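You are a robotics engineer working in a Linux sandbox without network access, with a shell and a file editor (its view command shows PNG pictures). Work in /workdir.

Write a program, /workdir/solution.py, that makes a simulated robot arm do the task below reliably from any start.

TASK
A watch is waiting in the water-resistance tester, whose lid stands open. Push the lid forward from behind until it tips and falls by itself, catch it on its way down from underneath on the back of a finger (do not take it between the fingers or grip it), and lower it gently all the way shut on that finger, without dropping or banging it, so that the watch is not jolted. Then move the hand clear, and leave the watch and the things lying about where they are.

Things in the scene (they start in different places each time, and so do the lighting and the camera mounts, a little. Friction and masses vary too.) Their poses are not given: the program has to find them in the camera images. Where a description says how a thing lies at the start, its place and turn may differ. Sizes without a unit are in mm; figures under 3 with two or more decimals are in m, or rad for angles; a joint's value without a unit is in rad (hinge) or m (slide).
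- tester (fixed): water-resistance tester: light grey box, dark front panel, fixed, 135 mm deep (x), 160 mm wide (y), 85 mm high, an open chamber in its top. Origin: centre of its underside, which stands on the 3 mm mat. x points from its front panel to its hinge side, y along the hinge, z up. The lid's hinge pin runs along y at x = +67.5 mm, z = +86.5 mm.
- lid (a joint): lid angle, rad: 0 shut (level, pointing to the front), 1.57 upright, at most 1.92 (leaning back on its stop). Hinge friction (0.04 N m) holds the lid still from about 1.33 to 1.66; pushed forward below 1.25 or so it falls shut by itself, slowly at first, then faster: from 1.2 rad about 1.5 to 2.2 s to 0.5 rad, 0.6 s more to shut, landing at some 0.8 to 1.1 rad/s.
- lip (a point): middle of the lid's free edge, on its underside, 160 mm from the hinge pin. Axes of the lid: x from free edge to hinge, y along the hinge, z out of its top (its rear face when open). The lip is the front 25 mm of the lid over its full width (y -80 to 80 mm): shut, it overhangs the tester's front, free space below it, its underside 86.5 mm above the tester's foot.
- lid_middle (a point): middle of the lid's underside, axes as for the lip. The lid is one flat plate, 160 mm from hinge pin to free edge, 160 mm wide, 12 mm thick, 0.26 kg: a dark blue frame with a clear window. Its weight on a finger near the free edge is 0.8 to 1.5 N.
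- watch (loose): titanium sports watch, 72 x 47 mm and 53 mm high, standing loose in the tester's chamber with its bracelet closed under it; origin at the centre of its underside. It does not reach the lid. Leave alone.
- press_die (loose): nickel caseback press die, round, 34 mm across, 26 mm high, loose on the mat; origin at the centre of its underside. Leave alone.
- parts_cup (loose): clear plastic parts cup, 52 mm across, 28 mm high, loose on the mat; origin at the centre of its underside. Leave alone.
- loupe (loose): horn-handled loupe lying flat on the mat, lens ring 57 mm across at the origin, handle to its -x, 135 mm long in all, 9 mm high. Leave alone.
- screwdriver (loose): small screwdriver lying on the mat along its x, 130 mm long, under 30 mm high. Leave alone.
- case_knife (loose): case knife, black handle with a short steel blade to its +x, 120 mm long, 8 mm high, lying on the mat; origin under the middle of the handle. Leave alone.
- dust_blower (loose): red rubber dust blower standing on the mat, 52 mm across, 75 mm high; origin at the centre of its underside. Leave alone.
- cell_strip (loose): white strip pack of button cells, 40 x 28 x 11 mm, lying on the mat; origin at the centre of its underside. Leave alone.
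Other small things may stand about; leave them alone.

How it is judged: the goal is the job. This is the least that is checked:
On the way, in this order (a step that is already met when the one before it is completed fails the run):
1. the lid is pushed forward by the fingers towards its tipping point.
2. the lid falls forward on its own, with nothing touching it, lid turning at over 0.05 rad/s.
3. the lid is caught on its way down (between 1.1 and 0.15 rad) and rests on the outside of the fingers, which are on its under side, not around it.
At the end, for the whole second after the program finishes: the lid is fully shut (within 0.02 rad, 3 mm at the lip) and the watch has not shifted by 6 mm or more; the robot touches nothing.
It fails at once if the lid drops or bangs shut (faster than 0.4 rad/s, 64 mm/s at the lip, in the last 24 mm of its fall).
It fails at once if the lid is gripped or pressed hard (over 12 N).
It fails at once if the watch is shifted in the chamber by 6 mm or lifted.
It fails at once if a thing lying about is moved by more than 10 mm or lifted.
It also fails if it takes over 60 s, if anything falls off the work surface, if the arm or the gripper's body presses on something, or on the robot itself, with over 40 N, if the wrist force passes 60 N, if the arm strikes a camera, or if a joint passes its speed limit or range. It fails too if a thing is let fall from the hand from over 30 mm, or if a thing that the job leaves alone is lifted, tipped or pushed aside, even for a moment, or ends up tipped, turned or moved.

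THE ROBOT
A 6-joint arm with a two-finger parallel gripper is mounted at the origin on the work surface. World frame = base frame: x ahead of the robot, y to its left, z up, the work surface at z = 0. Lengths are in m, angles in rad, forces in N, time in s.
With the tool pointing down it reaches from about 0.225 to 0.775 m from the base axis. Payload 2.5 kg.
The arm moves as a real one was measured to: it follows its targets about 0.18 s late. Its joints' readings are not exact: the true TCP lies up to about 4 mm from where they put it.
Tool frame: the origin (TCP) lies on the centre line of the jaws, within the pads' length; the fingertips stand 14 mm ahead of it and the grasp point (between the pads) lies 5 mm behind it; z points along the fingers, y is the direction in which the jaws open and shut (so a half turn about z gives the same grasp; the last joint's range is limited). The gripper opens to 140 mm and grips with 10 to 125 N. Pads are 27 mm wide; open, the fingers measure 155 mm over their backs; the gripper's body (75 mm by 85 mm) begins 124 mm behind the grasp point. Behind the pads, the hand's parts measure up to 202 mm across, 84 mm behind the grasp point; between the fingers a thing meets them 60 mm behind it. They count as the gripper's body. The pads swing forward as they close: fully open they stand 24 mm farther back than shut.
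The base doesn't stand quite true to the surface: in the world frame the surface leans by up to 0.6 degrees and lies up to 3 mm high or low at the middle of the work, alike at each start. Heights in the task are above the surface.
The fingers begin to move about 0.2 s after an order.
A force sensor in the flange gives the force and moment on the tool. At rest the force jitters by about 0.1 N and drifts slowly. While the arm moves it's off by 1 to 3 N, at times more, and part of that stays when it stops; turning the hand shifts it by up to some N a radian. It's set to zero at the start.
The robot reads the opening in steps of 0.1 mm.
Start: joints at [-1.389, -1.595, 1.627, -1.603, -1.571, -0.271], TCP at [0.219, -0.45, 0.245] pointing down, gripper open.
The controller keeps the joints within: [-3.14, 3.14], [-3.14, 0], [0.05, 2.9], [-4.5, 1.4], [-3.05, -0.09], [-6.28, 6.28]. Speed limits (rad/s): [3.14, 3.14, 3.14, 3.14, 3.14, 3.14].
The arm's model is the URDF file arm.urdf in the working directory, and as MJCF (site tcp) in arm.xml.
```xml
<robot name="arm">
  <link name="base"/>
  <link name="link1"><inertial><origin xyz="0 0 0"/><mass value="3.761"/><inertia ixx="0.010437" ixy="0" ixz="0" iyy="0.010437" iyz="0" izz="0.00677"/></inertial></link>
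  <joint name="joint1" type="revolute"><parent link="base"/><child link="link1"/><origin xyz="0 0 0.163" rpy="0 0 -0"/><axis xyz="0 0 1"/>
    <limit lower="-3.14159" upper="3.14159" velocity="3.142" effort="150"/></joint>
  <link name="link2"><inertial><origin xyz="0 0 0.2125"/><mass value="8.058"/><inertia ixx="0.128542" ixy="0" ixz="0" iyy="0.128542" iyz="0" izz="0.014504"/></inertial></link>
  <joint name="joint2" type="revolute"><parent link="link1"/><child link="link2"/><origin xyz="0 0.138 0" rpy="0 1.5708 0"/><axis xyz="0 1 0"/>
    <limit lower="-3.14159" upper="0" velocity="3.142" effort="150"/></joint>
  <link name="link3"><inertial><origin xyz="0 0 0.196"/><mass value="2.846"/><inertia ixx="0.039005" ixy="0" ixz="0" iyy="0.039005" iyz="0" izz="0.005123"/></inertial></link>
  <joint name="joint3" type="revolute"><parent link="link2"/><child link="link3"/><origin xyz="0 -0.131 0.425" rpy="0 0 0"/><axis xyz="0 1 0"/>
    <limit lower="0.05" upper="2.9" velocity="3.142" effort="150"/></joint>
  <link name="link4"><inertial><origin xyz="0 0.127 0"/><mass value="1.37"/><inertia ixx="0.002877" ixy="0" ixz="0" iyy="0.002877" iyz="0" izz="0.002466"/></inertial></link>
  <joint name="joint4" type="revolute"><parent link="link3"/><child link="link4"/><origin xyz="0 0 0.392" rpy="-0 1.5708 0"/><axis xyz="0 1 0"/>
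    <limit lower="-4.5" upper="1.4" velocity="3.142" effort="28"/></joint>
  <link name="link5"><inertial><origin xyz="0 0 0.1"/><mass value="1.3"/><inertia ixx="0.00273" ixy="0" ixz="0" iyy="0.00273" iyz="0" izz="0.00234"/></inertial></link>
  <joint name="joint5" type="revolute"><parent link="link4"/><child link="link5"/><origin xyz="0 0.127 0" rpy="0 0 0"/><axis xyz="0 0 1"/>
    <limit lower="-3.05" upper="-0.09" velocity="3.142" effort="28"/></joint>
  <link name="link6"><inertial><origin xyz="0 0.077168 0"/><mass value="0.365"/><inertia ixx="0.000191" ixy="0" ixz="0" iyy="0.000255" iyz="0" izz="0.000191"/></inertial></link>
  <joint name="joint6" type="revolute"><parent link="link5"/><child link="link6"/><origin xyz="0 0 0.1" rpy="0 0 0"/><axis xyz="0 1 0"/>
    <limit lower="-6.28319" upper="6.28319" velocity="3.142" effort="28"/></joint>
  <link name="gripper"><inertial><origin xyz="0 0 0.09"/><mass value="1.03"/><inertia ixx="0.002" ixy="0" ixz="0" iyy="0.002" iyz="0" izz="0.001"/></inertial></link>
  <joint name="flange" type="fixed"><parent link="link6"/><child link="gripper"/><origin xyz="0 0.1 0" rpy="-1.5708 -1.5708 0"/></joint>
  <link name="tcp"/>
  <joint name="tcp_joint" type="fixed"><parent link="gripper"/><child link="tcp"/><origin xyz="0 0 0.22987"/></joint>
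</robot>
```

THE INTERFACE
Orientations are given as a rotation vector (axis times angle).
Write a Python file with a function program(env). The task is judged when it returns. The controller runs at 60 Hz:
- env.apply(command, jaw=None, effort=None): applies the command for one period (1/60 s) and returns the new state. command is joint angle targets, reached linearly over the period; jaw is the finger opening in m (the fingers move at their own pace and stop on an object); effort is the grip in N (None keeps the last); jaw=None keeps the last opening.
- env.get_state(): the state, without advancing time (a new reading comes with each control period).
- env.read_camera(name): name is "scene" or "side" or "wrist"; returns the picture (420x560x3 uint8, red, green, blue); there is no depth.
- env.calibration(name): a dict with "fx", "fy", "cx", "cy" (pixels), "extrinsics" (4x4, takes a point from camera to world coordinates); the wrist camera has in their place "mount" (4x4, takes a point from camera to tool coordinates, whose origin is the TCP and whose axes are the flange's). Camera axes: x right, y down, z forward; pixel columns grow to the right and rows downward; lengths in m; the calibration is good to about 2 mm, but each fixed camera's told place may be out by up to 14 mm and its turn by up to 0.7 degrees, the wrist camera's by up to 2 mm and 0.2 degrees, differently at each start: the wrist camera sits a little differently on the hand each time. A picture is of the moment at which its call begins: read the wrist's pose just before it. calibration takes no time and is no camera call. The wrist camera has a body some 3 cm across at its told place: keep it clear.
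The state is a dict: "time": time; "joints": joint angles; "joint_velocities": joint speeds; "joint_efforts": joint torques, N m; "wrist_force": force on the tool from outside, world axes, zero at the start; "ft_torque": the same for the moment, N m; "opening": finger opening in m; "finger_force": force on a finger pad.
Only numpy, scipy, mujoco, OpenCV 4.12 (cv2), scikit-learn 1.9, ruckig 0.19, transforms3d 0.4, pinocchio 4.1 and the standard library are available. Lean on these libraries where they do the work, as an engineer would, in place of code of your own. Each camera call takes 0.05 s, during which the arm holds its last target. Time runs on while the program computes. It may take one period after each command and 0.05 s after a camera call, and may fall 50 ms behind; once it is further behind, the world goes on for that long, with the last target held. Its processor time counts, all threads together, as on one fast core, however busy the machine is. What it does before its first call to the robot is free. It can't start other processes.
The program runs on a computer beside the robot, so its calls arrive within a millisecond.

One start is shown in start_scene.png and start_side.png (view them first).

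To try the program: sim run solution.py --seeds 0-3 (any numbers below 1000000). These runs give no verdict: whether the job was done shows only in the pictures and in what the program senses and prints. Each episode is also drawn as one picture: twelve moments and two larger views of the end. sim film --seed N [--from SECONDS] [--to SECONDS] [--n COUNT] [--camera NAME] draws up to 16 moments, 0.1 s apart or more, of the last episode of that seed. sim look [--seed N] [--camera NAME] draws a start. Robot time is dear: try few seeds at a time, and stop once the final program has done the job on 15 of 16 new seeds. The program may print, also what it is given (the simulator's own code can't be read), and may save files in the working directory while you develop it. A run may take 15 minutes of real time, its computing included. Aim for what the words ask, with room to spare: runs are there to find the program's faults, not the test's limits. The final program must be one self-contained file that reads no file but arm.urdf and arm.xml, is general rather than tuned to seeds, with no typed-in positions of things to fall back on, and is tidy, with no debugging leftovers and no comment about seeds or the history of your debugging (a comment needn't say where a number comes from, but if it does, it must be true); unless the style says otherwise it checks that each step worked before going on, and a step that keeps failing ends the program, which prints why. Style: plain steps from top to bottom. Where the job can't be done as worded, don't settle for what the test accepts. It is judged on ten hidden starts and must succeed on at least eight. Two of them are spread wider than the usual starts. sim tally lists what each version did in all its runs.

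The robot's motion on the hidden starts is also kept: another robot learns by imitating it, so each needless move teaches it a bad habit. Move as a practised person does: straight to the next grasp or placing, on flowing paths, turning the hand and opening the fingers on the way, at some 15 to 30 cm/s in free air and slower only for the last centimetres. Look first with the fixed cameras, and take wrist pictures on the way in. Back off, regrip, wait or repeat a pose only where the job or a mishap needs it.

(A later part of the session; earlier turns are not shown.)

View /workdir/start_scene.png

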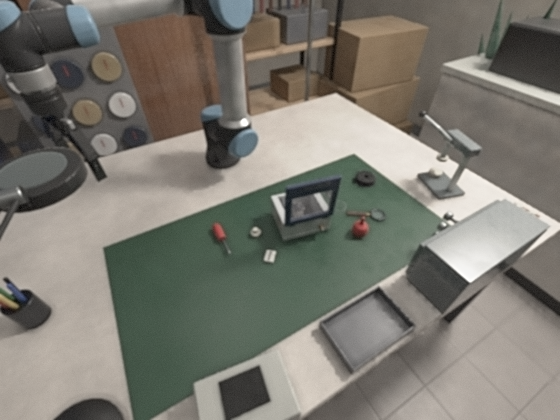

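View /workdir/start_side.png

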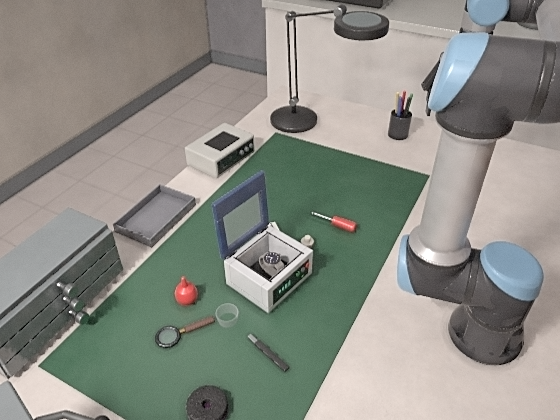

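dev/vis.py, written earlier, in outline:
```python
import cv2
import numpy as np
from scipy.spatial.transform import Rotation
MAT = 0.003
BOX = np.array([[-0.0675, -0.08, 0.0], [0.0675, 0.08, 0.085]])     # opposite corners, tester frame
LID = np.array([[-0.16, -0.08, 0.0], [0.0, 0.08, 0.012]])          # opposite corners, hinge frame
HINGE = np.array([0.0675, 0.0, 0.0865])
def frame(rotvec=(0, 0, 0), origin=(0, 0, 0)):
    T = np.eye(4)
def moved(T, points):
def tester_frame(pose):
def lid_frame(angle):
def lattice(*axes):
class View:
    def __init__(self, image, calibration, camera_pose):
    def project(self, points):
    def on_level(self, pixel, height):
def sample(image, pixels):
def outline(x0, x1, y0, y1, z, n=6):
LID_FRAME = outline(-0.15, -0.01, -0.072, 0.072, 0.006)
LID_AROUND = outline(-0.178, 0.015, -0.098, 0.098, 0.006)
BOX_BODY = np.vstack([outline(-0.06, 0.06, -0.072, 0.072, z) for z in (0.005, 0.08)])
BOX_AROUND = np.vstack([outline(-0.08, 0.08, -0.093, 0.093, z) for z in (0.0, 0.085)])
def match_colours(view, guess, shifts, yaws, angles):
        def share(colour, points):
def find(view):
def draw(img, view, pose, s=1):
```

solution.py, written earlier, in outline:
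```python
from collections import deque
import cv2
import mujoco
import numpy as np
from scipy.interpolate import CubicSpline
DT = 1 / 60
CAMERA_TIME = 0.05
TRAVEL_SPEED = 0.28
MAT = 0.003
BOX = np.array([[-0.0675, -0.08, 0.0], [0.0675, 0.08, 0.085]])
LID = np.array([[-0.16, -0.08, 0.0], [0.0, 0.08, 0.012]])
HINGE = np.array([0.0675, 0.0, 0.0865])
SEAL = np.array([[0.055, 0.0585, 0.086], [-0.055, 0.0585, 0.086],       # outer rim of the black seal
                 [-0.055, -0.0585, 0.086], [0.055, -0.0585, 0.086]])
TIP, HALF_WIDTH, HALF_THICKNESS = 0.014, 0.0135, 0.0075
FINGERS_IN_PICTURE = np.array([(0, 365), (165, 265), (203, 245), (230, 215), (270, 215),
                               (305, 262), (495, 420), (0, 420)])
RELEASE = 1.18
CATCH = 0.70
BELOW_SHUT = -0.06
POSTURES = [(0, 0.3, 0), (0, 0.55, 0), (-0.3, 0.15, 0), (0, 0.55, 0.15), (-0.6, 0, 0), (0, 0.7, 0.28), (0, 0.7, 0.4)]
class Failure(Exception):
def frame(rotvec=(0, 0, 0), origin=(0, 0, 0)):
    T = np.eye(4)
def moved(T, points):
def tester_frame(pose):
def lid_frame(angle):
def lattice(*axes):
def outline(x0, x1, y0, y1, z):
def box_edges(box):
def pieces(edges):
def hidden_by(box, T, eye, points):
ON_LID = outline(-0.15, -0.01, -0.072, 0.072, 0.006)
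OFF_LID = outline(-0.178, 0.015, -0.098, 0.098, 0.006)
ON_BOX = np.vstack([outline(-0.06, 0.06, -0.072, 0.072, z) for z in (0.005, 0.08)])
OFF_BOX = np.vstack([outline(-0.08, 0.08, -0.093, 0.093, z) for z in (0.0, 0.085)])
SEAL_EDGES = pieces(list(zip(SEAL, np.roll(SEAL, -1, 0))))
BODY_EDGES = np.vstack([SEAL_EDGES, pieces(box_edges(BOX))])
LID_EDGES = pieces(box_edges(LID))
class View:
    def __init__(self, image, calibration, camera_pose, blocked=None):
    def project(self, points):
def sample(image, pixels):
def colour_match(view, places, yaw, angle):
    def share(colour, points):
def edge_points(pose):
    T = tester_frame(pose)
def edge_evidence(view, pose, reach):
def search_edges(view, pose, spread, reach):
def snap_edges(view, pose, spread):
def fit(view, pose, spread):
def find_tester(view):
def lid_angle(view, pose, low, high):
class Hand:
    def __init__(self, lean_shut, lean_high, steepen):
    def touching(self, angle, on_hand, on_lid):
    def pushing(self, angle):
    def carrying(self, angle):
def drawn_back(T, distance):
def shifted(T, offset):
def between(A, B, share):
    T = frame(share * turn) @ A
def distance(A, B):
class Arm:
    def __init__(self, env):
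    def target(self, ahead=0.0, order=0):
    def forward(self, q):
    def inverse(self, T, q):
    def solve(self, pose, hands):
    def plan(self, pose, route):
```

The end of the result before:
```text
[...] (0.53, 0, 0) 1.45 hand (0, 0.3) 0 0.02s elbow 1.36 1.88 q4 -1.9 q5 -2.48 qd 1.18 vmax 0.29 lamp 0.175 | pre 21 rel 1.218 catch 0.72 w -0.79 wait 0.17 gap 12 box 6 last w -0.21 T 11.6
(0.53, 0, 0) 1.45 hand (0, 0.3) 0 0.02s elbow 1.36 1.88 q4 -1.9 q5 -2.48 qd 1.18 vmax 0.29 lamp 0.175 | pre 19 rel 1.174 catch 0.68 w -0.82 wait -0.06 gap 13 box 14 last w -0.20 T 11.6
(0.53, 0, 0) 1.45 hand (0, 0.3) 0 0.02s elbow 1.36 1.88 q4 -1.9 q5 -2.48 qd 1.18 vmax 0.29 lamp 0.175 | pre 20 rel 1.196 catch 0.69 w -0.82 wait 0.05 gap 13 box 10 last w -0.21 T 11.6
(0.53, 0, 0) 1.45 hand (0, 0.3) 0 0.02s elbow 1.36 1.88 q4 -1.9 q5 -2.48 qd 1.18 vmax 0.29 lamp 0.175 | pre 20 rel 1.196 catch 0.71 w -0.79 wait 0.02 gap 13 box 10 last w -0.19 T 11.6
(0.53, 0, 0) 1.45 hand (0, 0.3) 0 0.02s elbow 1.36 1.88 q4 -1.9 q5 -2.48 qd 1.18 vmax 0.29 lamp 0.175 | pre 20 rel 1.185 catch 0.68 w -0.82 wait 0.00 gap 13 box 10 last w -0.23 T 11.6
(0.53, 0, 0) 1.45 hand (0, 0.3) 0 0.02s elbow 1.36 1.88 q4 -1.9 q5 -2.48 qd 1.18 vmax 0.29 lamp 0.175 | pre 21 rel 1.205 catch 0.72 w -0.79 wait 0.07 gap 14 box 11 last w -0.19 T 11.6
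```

```bash
cd /workdir; cat > dev/tail.py <<'E'


# ---- development logging
import pickle, time as _time
_fit, _program, _choose = fit, program, choose_hand
LOG = dict(fits=[], steps=[])
class _Env:
    def __init__(s, env): s.env = env; s.img = None
    def __getattr__(s, k): return getattr(s.env, k)
    def apply(s, c, **k):
        st = s.env.apply(c, **k); LOG['steps'].append((c, st)); return st
    def read_camera(s, n):
        LOG['t'] = s.env.get_state()['time']; LOG['n'] = n; LOG['img'] = s.env.read_camera(n); return LOG['img']
def fit(view, pose, spread):
    r = _fit(view, pose, spread)
    if LOG['n'] == 'wrist': LOG['fits'].append((LOG['t'], LOG['img'], view.pose, pose, r))
    return r
def choose_hand(arm, pose, start):
    h = _choose(arm, pose, start); print('fixed', pose.round(3), h.leans, h.steepen); LOG['hand'] = (*h.leans, h.steepen); LOG['fixed'] = pose; return h
def program(env):
    _program(_Env(env))
    F = LOG['fits']
    for t, _, _, _, (p, f) in F[:2] + F[-2:]: print('%.2f' % t, p.round(4), '%.2f' % f)
    print('lid', ' '.join('%.2f:%.3f(%.2f)' % (t, p[4], f) for t, _, _, _, (p, f) in F[2:]))
    LOG['cal'] = env.calibration('wrist')
    name = 'log_%d_%d' % (1000 * LOG['fixed'][0], 1000 * LOG['fixed'][1]); print(name)
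    pickle.dump(LOG, open('/workdir/dev/%s.pkl' % name, 'wb'))
E
cat > dev/show.py <<'E'
import sys,pickle;sys.path[:0]=['dev','.']
from vis import draw
from solution import *
rows=[]
for n in sys.argv[1:]:
    L=pickle.load(open(f'dev/{n}.pkl','rb'));F=L['fits'];o=[]
    for t,I,C,g,(p,f) in [F[0],F[1],F[2],F[-2],F[-1]]:
        J=I[:,:,::-1].copy();draw(J,View(I,L['cal'],C),p);cv2.putText(J,'%.2f %.3f %.2f'%(t,p[4],f),(5,20),0,.7,(0,0,255),2);o.append(J[:330,70:470])
    rows.append(np.hstack(o))
cv2.imwrite('dev/z.png',np.vstack(rows))
E
cat solution.py dev/tail.py > dev/dbg.py; sim run dev/dbg.py --seeds 0-1
```

```text
seed 0: ran (5.86 s, 0.12 s of it while the program computed)
  peaks (forces smoothed over 0.04 s; joint_speed as a share of its limit): {'wrist_N': 25.82, 'joint_speed': 0.24}
  printed:
    fixed [ 5.700e-01 -1.010e-01  1.000e-03 -2.970e-01  1.617e+00] (0, 0.3) 0
    Stopped: the hand ran into something
    2.39 [ 0.5782 -0.1136  0.     -0.2961  1.6276] 0.95
    3.09 [ 0.5797 -0.1142  0.0018 -0.299   1.6317] 0.91
    2.39 [ 0.5782 -0.1136  0.     -0.2961  1.6276] 0.95
    3.09 [ 0.5797 -0.1142  0.0018 -0.299   1.6317] 0.91
    lid 
    log_570_-101
seed 1: ran (12.82 s, 0.12 s of it while the program computed)
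  peaks (forces smoothed over 0.04 s; joint_speed as a share of its limit): {'wrist_N': 2.27, 'joint_speed': 0.36}
  printed:
    fixed [0.566 0.068 0.002 0.176 1.522] (0, 0.3) 0
    The lid is shut.
    2.83 [ 5.6300e-01  6.6000e-02 -7.0000e-04  1.5400e-01  1.5355e+00] 0.97
    3.53 [0.5642 0.0657 0.0021 0.1566 1.5261] 0.86
    11.38 [ 0.5648  0.0628  0.      0.1543 -0.0349] 0.84
    11.47 [ 0.565   0.0608 -0.0022  0.1533 -0.0193] 0.84
    lid 6.13:0.956(0.68) 6.22:0.922(0.67) 6.30:0.889(0.65) 6.38:0.844(0.65) 6.47:0.800(0.71) 6.55:0.757(0.71) 6.63:0.719(0.74) 6.72:0.721(0.72) 11.38:-0.035(0.84) 11.47:-0.019(0.84)
    log_565_67
seed 0 drawn, picture: /workdir/pics/film_5_0.png
seed 1 drawn, picture: /workdir/pics/film_5_1.png
2 run
```

```bash
cd /workdir; python3 dev/show.py log_565_67; sim film --seed 0 --from 3.4 --to 5.0 --n 12 --camera wrist; cat > dev/tr.py <<'E'
import sys,pickle;sys.path[:0]=['dev','.']
from solution import *
np.set_printoptions(precision=4,suppress=True,linewidth=170)
L=pickle.load(open(f'dev/{sys.argv[1]}.pkl','rb'));a,b,k=map(float,sys.argv[2:5])
class E:
    def get_state(s):return {'joints':np.zeros(6)}
arm=Arm(E());p=L['fits'][1][4][0];Ti=np.linalg.inv(tester_frame(p))
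for c,s in L['steps'][::int(k)]:
    if a<s['time']<b:print('%.2f'%s['time'],(Ti@arm.forward(s['joints']))[:3,3],(Ti[:3,:3]@s['wrist_force']).round(1),s['opening'])
E
python3 dev/tr.py log_570_-101 3.3 6 3
```

View /workdir/pics/film_5_0.png

View /workdir/pics/film_5_1.png

View /workdir/dev/z.png

```text
picture: /workdir/pics/part_0_0.png
3.34 [0.1045 0.1059 0.2801] [-3.5 -9.4  1. ] 0.0
3.39 [0.1092 0.1051 0.275 ] [-3.9 -9.2  1.7] 0.0
3.44 [0.1131 0.1036 0.27  ] [-3.7 -9.1  1.8] 0.0
3.49 [0.1163 0.1012 0.2648] [-4.  -8.5  1.2] 0.0
3.54 [0.1188 0.0981 0.2598] [-3.2 -9.1  0.5] 0.0
3.59 [0.1205 0.0947 0.2551] [-3.5 -8.8  1. ] 0.0
3.64 [0.1216 0.091  0.2507] [-3.3 -9.9  0.2] 0.0
3.69 [0.122  0.0872 0.2467] [-3.4 -9.7  1. ] 0.0
3.74 [0.1217 0.0836 0.2432] [-3.7 -9.8  0.9] 0.0
3.79 [0.1209 0.0803 0.2404] [ -3.1 -10.1   1.3] 0.0
3.84 [0.1195 0.0775 0.2384] [ -3.4 -10.    1.1] 0.0
3.89 [0.1176 0.0754 0.2372] [-3.1 -9.6  0.6] 0.0
3.94 [0.1153 0.074  0.2367] [-4.1 -9.3  0.3] 0.0
3.99 [0.1125 0.0732 0.237 ] [-3.9 -8.9  1.6] 0.0
4.04 [0.1094 0.0729 0.2377] [-3.6 -9.1  1.4] 0.0
4.09 [0.1059 0.073  0.2387] [-3.5 -9.   1.1] 0.0
4.14 [0.1021 0.0732 0.2396] [-3.5 -9.8  1.1] 0.0
4.19 [0.0979 0.0733 0.2401] [ -1.9 -10.2   1.3] -0.0
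4.24 [0.0935 0.0731 0.2403] [-2.  -9.9  4.1] -0.0
4.29 [0.0887 0.0728 0.24  ] [-2.9 -8.5  3.1] -0.0
4.34 [0.0837 0.0723 0.239 ] [-3.4 -8.8  2.4] -0.0
4.39 [0.0785 0.0715 0.2376] [-3.6 -8.1  2.6] -0.0
4.44 [0.0732 0.0705 0.2359] [-2.7 -8.4  2.6] -0.0
4.49 [0.0678 0.0695 0.2339] [-3.5 -7.5  2.6] -0.0
4.54 [0.0627 0.0685 0.2324] [-5.2 -0.  13. ] -0.0
```

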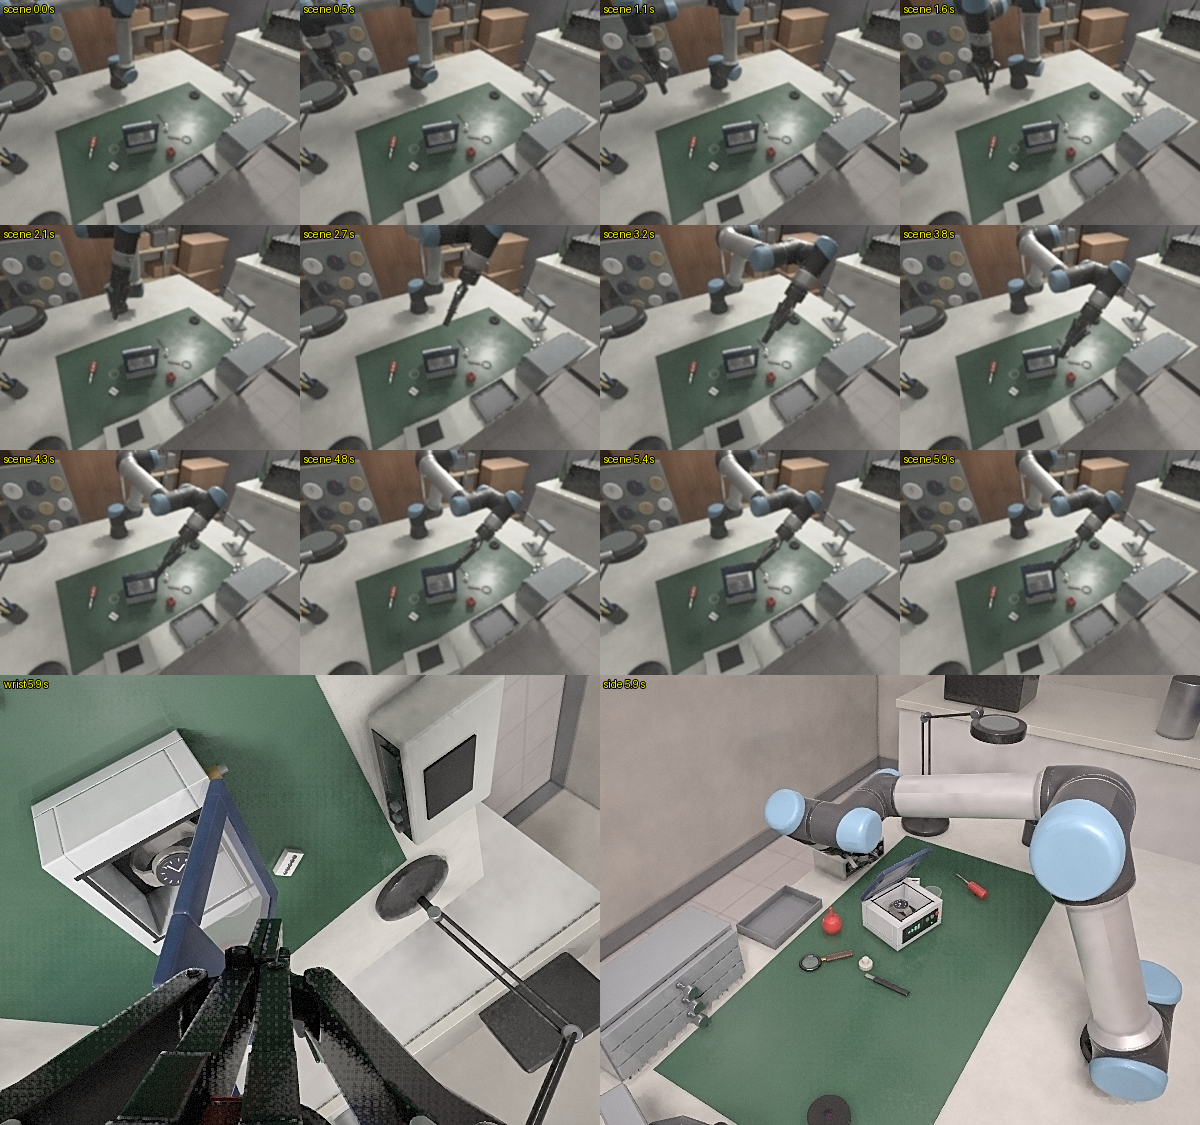

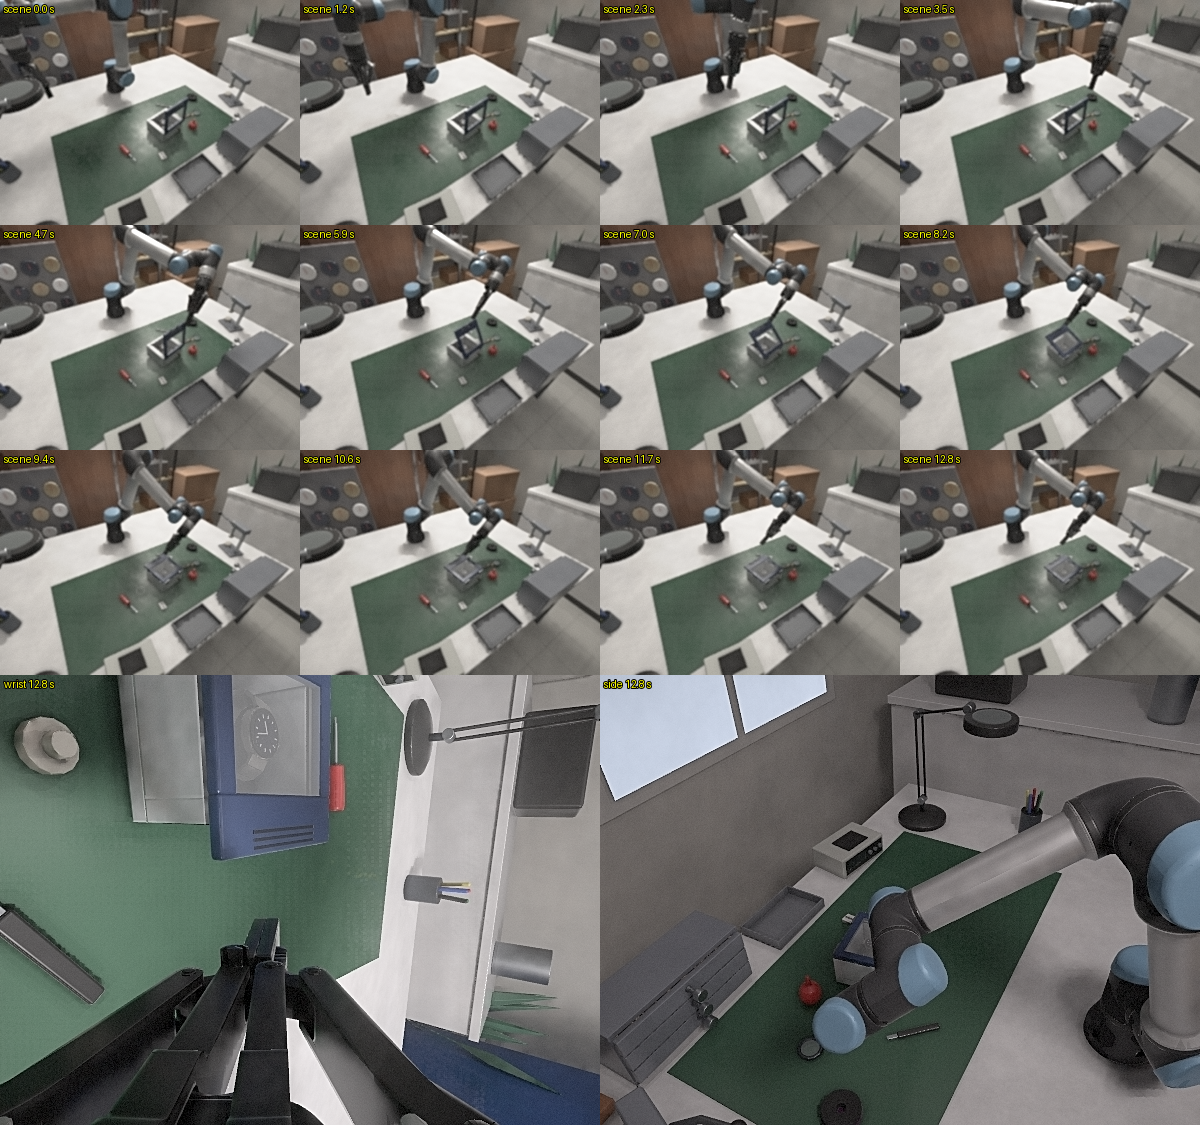

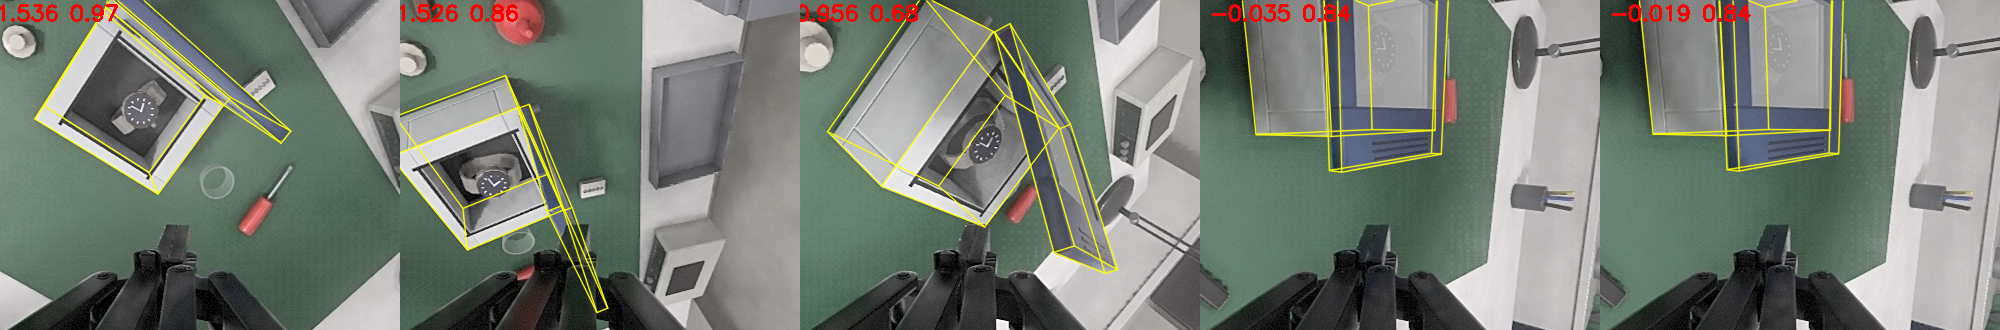

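View /workdir/pics/part_0_0.png

```bash
cd /workdir; python3 dev/tr.py log_570_-101 4.1 6 1; echo; python3 dev/tr.py log_565_67 4.3 11 4; sim film --seed 0 --from 4.1 --to 4.7 --n 4 --camera side
```

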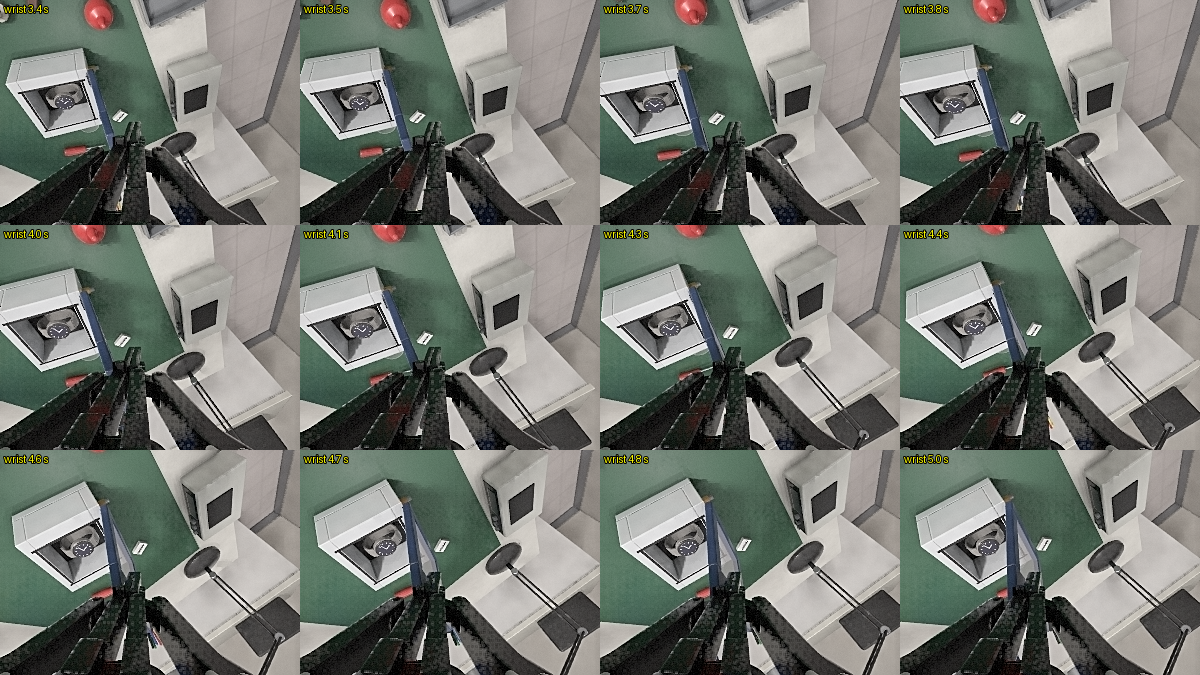

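```text
4.11 [0.1047 0.0731 0.239 ] [-3.1 -9.2  1.5] 0.0
4.12 [0.1034 0.0732 0.2393] [ -3.  -10.    1.2] 0.0
4.14 [0.1021 0.0732 0.2396] [-3.5 -9.8  1.1] 0.0
4.16 [0.1007 0.0733 0.2398] [-3.3 -9.8  1.3] 0.0
4.17 [0.0993 0.0733 0.24  ] [-2.  -9.6  1.7] -0.0
4.19 [0.0979 0.0733 0.2401] [ -1.9 -10.2   1.3] -0.0
4.21 [0.0965 0.0733 0.2402] [-2.4 -9.8  1.7] -0.0
4.22 [0.095  0.0732 0.2403] [ -1.7 -10.5   2.9] -0.0
4.24 [0.0935 0.0731 0.2403] [-2.  -9.9  4.1] -0.0
4.26 [0.0919 0.0731 0.2403] [-1.5 -9.5  3.6] -0.0
4.28 [0.0904 0.073  0.2402] [-2.3 -8.6  3.8] -0.0
4.29 [0.0887 0.0728 0.24  ] [-2.9 -8.5  3.1] -0.0
4.31 [0.0871 0.0727 0.2397] [-2.5 -8.5  2.2] -0.0
4.33 [0.0854 0.0725 0.2394] [-3.7 -8.5  2.7] -0.0
4.34 [0.0837 0.0723 0.239 ] [-3.4 -8.8  2.4] -0.0
4.36 [0.082  0.072  0.2386] [-3.  -8.5  2.2] -0.0
4.38 [0.0803 0.0718 0.2381] [-3.5 -7.9  3.1] -0.0
4.39 [0.0785 0.0715 0.2376] [-3.6 -8.1  2.6] -0.0
4.41 [0.0767 0.0712 0.237 ] [-3.7 -7.6  2.6] -0.0
4.42 [0.075  0.0709 0.2365] [-3.4 -7.9  2.6] -0.0
4.44 [0.0732 0.0705 0.2359] [-2.7 -8.4  2.6] -0.0
4.46 [0.0714 0.0702 0.2352] [-2.6 -7.9  2.6] -0.0
4.47 [0.0696 0.0698 0.2346] [-3.2 -7.3  2.2] -0.0
4.49 [0.0678 0.0695 0.2339] [-3.5 -7.5  2.6] -0.0
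4.51 [0.066  0.0691 0.2333] [-3.7 -6.6  5.2] -0.0
4.53 [0.0643 0.0688 0.2328] [-4.5 -2.9  9.8] -0.0
4.54 [0.0627 0.0685 0.2324] [-5.2 -0.  13. ] -0.0
4.56 [0.061  0.0683 0.232 ] [-5.4  2.  14.7] -0.0

4.33 [0.1008 0.0756 0.2416] [-1.8  8.1 -3. ] 0.0
4.40 [0.0974 0.074  0.2411] [-1.5  8.  -2.8] 0.0
4.47 [0.0933 0.0734 0.2415] [-1.3  8.1 -3.4] 0.0
4.53 [0.0885 0.0735 0.2422] [-1.   8.5 -3.2] 0.0
4.60 [0.0832 0.0737 0.2426] [-0.   7.4 -2.2] -0.0
4.67 [0.0774 0.0735 0.2422] [ 0.   8.4 -1.6] -0.0
4.73 [0.0712 0.0729 0.2409] [ 0.1  8.9 -1.1] -0.0
4.80 [0.0646 0.072  0.2387] [ 0.3  9.3 -1.3] -0.0
4.87 [0.0581 0.0707 0.2361] [ 0.1  8.7 -2. ] -0.0
4.93 [0.0517 0.0696 0.2336] [-0.9  8.7 -2.7] -0.0
5.00 [0.0458 0.0688 0.2316] [-1.3  8.1 -2.6] -0.0
5.07 [0.0407 0.0687 0.2306] [-0.9  7.7 -4. ] -0.0
5.13 [0.0366 0.0695 0.2312] [-0.   8.1 -3.6] -0.0
5.20 [0.0338 0.0716 0.2338] [-0.9  8.1 -4.2] -0.0
5.27 [0.0323 0.0753 0.2388] [-0.8  8.2 -4.7] -0.0
5.33 [0.0317 0.0806 0.2458] [-1.2  7.9 -4. ] -0.0
5.40 [0.0307 0.087  0.2533] [-0.3  7.2 -3. ] -0.0
5.47 [0.0279 0.0939 0.2593] [ 0.2  8.2 -2.3] -0.0
5.53 [0.0219 0.1007 0.2616] [ 1.6  8.4 -1.2] -0.0
5.60 [0.0122 0.1065 0.2586] [ 0.1  9.7 -2.2] -0.0
5.67 [-0.0006  0.1106  0.2505] [ 0.5  8.1 -2.2] -0.0
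5.73 [-0.0149  0.1121  0.2388] [-0.2 10.1 -2.2] -0.0
5.80 [-0.0283  0.1108  0.2254] [-0.2  8.8 -3.8] -0.0
5.87 [-0.039   0.1067  0.2123] [-0.3  8.9 -3.8] -0.0
5.93 [-0.046   0.1006  0.2004] [-0.4  8.5 -4.2] -0.0
6.00 [-0.0498  0.0934  0.1903] [-1.3  7.3 -3.6] -0.0
6.07 [-0.0511  0.0862  0.1824] [ 0.9  7.4 -3.5] -0.0
6.13 [-0.0511  0.08    0.1766] [ 1.   7.9 -4.4] -0.0
6.30 [-0.0504  0.0731  0.171 ] [ 0.4  8.  -3.8] -0.0
6.47 [-0.0502  0.0719  0.1701] [ 0.3  8.4 -3.5] -0.0
6.63 [-0.0502  0.0717  0.1699] [-0.2  8.8 -4.1] -0.0
6.80 [-0.0503  0.0718  0.1698] [-0.1  8.9 -3.9] -0.0
6.87 [-0.0503  0.0718  0.1698] [ 0.1  8.8 -3.6] -0.0
6.93 [-0.0504  0.0718  0.1696] [ 0.   9.  -3.5] -0.0
7.00 [-0.0508  0.0719  0.1691] [ 0.6  8.5 -3. ] -0.0
7.07 [-0.0516  0.0719  0.1681] [ 0.6  7.6 -3.3] -0.0
7.13 [-0.0526  0.072   0.1667] [ 0.2  8.2 -2.6] -0.0
7.20 [-0.054   0.0722  0.165 ] [ 0.3  7.6 -3.4] -0.0
7.27 [-0.0556  0.0723  0.1629] [ 0.7  7.3 -3.3] -0.0
7.33 [-0.0575  0.0725  0.1606] [ 0.7  7.8 -3.1] -0.0
7.40 [-0.0594  0.0726  0.1581] [ 1.5  7.3 -3.5] -0.0
7.47 [-0.0615  0.0728  0.1555] [ 1.2  7.3 -3.1] -0.0
7.53 [-0.0635  0.0729  0.1529] [ 1.2  7.6 -4. ] -0.0
7.60 [-0.0656  0.0729  0.1502] [ 1.8  7.8 -3.8] -0.0
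7.67 [-0.0678  0.073   0.1475] [ 1.8  6.8 -3.5] -0.0
7.73 [-0.0698  0.073   0.1446] [ 1.8  7.5 -2.7] -0.0
7.80 [-0.0719  0.0731  0.1417] [ 1.5  7.4 -2.4] -0.0
7.87 [-0.0739  0.0731  0.1387] [ 1.9  7.5 -3.5] -0.0
7.93 [-0.0758  0.0732  0.1356] [ 2.   7.  -2.9] -0.0
8.00 [-0.0777  0.0732  0.1324] [ 2.2  7.7 -2.7] -0.0
8.07 [-0.0795  0.0732  0.1292] [ 1.6  8.6 -3.1] -0.0
8.13 [-0.0812  0.0733  0.126 ] [ 2.7  7.8 -3.1] -0.0
8.20 [-0.0827  0.0733  0.1228] [ 2.6  8.2 -3.6] -0.0
8.27 [-0.0842  0.0733  0.1197] [ 1.6  7.4 -3.6] -0.0
8.33 [-0.0855  0.0734  0.1166] [ 2.6  7.  -3.1] -0.0
8.40 [-0.0866  0.0734  0.1137] [ 2.8  7.6 -3. ] -0.0
8.47 [-0.0876  0.0734  0.1109] [ 2.4  7.4 -3.2] -0.0
8.53 [-0.0884  0.0734  0.1081] [ 2.2  7.7 -3.1] -0.0
8.60 [-0.0891  0.0734  0.1056] [ 2.4  8.4 -3.4] -0.0
8.67 [-0.0897  0.0734  0.1031] [ 2.3  7.8 -3.2] -0.0
8.73 [-0.0902  0.0734  0.1008] [ 3.2  7.6 -3.5] -0.0
8.80 [-0.0905  0.0734  0.0985] [ 2.6  8.  -3.3] -0.0
8.87 [-0.0908  0.0734  0.0964] [ 2.   8.  -2.4] -0.0
8.93 [-0.0911  0.0734  0.0943] [ 1.9  8.2 -3.5] -0.0
9.00 [-0.0913  0.0734  0.0923] [ 2.3  8.3 -3.1] -0.0
9.07 [-0.0915  0.0734  0.0904] [ 2.5  8.5 -3. ] -0.0
9.13 [-0.0916  0.0734  0.0885] [ 2.2  8.3 -2.6] -0.0
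9.20 [-0.0918  0.0734  0.0867] [ 2.9  8.7 -2.4] -0.0
9.27 [-0.0919  0.0734  0.085 ] [ 2.9  9.1 -3.2] -0.0
9.33 [-0.092   0.0734  0.0833] [ 3.   8.8 -2.6] -0.0
9.40 [-0.0921  0.0734  0.0816] [ 2.9  8.4 -3.4] -0.0
9.47 [-0.0922  0.0734  0.08  ] [ 3.7  7.8 -3. ] -0.0
9.53 [-0.0923  0.0734  0.0785] [ 3.   8.  -2.8] -0.0
9.60 [-0.0923  0.0735  0.0769] [ 3.6  8.2 -2.4] -0.0
9.67 [-0.0923  0.0734  0.0753] [ 3.8  7.9 -2.6] -0.0
9.73 [-0.0923  0.0734  0.0737] [ 3.1  8.5 -2. ] -0.0
9.80 [-0.0922  0.0733  0.0721] [ 1.4  6.1 -1. ] -0.0
9.87 [-0.0921  0.0731  0.0704] [ 2.   6.1 -2. ] -0.0
9.93 [-0.0919  0.073   0.0687] [ 2.2  6.7 -1.9] -0.0
10.00 [-0.0918  0.0729  0.0669] [ 2.2  6.3 -2.3] -0.0
10.07 [-0.0917  0.0728  0.0653] [ 2.5  6.4 -2. ] -0.0
10.13 [-0.0917  0.0729  0.0637] [ 2.3  6.1 -1.4] -0.0
10.20 [-0.0919  0.0731  0.0624] [ 3.1  6.  -1.4] -0.0
10.27 [-0.0924  0.0735  0.0613] [ 2.9  5.8 -2. ] -0.0
10.33 [-0.0932  0.0742  0.0606] [ 2.6  6.  -2.2] -0.0
10.40 [-0.0945  0.0754  0.0603] [ 2.9  6.1 -2. ] -0.0
10.47 [-0.0963  0.077   0.0605] [ 3.   6.2 -2. ] -0.0
10.53 [-0.0988  0.0793  0.0613] [ 2.7  6.2 -2.7] -0.0
10.60 [-0.102   0.0822  0.0629] [ 3.7  6.  -2.8] -0.0
10.67 [-0.1059  0.0856  0.0654] [ 2.3  6.3 -2.2] -0.0
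10.73 [-0.1102  0.0894  0.069 ] [ 2.5  6.  -2.5] -0.0
10.80 [-0.1145  0.0932  0.0737] [ 2.1  6.7 -2.6] -0.0
10.87 [-0.1184  0.0968  0.0799] [ 1.7  6.7 -2.4] -0.0
10.93 [-0.1217  0.0999  0.0874] [ 2.   6.3 -2.5] -0.0
picture: /workdir/pics/part_1_0.png
```

```bash
cd /workdir; cat > dev/t6.py <<'E'
import sys,pickle;sys.path[:0]=['dev','.']
from solution import *
np.set_printoptions(precision=1,suppress=True,linewidth=170)
class E:
    def get_state(s):return {'joints':np.zeros(6)}
back=lattice(np.linspace(-HALF_WIDTH,HALF_WIDTH,28),[-HALF_THICKNESS],TIP-np.arange(0,.06,.0005))
for n,a,b in(('log_570_-101',4.15,5),('log_565_67',4.55,5.3)):
  L=pickle.load(open(f'dev/{n}.pkl','rb'));arm=Arm(E());p=L['fits'][1][4][0];Ti=np.linalg.inv(tester_frame(p))
  for c,s in L['steps'][::2]:
    if a<s['time']<b:
        H=Ti@arm.forward(s['joints']);th=1.4
        for _ in range(6):
            x,y,z=moved(np.linalg.inv(lid_frame(th))@H,back).T;m=(x>-.16)&(y<.08);i=np.flatnonzero(m)[z[m].argmin()];th+=(z[i]-.012)/.15
        print('%.2f %.3f'%(s['time'],th),'contact',1e3*(back[i]-[0,0,TIP]),'corner',1e3*(moved(np.linalg.inv(H)@lid_frame(th),np.array([-.16,.08,.012]))-[0,0,TIP]),arm.forward(s['joints'])[:3,:3].T@s['wrist_force'])
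I=L['fits'][-1][1];cv2.imwrite('dev/z.png',cv2.resize((255*(I[200:320,190:320,::-1]/255)**.5).astype(np.uint8),None,fx=7,fy=7,interpolation=cv2.INTER_CUBIC))
E
python3 dev/t6.py
```

View /workdir/dev/z.png

```text
4.17 1.623 contact [-13.5  -7.5 -15.5] corner [ -1.4  -9.2 -25. ] [-9.1 -0.2  4.1]
4.21 1.605 contact [-13.5  -7.5 -15.5] corner [ -1.7  -9.2 -25.2] [-9.3 -0.4  4.2]
4.24 1.584 contact [-13.5  -7.5 -16. ] corner [ -1.9  -9.3 -25.5] [-10.5   1.    2.7]
4.28 1.563 contact [-13.5  -7.5 -16.5] corner [ -2.2  -9.4 -26. ] [-9.4  0.5  2.1]
4.31 1.541 contact [-13.5  -7.5 -17.5] corner [ -2.7  -9.4 -26.7] [-8.6 -0.2  3.2]
4.34 1.518 contact [-13.5  -7.5 -18.5] corner [ -3.1  -9.4 -27.6] [-9.2 -0.9  3.2]
4.38 1.493 contact [-13.5  -7.5 -20. ] corner [ -3.6  -9.4 -28.7] [-8.9 -0.7  2. ]
4.41 1.469 contact [-13.5  -7.5 -21.5] corner [ -4.1  -9.4 -30. ] [-8.5 -1.1  2.2]
4.44 1.444 contact [-13.5  -7.5 -23. ] corner [ -4.5  -9.4 -31.2] [-8.7  0.1  3. ]
4.47 1.418 contact [-13.5  -7.5 -24.5] corner [ -4.9  -9.4 -32.5] [-7.8 -0.6  2.6]
4.51 1.394 contact [-13.5  -7.5 -26. ] corner [ -5.3  -9.4 -33.7] [-9.2  0.1 -0.2]
4.54 1.370 contact [-13.5  -7.5 -27. ] corner [ -5.5  -9.5 -34.5] [ -9.4   1.3 -10.4]
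4.57 1.538 contact [-13.5  -7.5 -14. ] corner [ -1.8  -9.7 -23.9] [ 8.8 -1.8 -1.7]
4.60 1.520 contact [-13.5  -7.5 -14. ] corner [ -2.   -9.8 -23.9] [ 6.7 -2.1 -3.2]
4.63 1.502 contact [-13.5  -7.5 -14. ] corner [ -2.2  -9.8 -24. ] [ 6.9 -1.4 -3.4]
4.67 1.482 contact [-13.5  -7.5 -14.5] corner [ -2.5  -9.9 -24.4] [ 7.1 -2.  -4.3]
4.70 1.462 contact [-13.5  -7.5 -15. ] corner [ -2.8  -9.9 -24.9] [ 6.9 -2.4 -4.2]
4.73 1.440 contact [-13.5  -7.5 -16. ] corner [ -3.2  -9.9 -25.6] [ 7.2 -1.9 -5.1]
4.77 1.417 contact [-13.5  -7.5 -17.5] corner [ -3.6  -9.9 -26.6] [ 7.5 -2.3 -5.3]
4.80 1.394 contact [-13.5  -7.5 -18.5] corner [ -4.   -9.9 -27.6] [ 7.6 -2.  -5.2]
4.83 1.371 contact [-13.5  -7.5 -20. ] corner [ -4.4  -9.9 -28.7] [ 7.  -2.5 -5.2]
4.87 1.349 contact [-13.5  -7.5 -21. ] corner [ -4.7  -9.9 -29.7] [ 7.3 -2.6 -4.4]
4.90 1.326 contact [-13.5  -7.5 -22.5] corner [ -5.   -9.9 -30.7] [ 7.1 -3.4 -4.9]
4.93 1.305 contact [-13.5  -7.5 -23. ] corner [ -5.3  -9.9 -31.6] [ 7.1 -3.8 -4.3]
4.97 1.284 contact [-13.5  -7.5 -24. ] corner [ -5.5  -9.9 -32.2] [ 6.5 -3.7 -3.5]
5.00 1.264 contact [-13.5  -7.5   0. ] corner [ -5.6 -10.  -32.6] [ 6.4 -4.1 -4.2]
5.03 1.244 contact [-13.5  -7.5   0. ] corner [ -5.8 -10.4 -32.7] [ 7.3 -3.8 -4. ]
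5.07 1.226 contact [-13.5  -7.5   0. ] corner [ -6.  -10.7 -32.5] [ 6.9 -4.4 -2.9]
5.10 1.211 contact [-13.5  -7.5   0. ] corner [ -6.  -11.  -31.8] [ 7.9 -4.2 -3.3]
5.13 1.200 contact [-13.5  -7.5   0. ] corner [ -5.9 -11.3 -30.7] [ 7.3 -3.7 -3.3]
5.17 1.192 contact [-13.5  -7.5   0. ] corner [ -5.7 -11.4 -29. ] [ 6.9 -4.8 -3.5]
5.20 1.187 contact [-13.5  -7.5   0. ] corner [ -5.4 -11.5 -26.8] [ 7.1 -4.8 -3.2]
5.23 1.187 contact [-13.5  -7.5   0. ] corner [ -4.9 -11.5 -23.9] [ 7.9 -4.9 -3.7]
5.27 1.190 contact [-13.5  -7.5   0. ] corner [ -4.4 -11.5 -20.5] [ 7.4 -5.2 -3. ]
```

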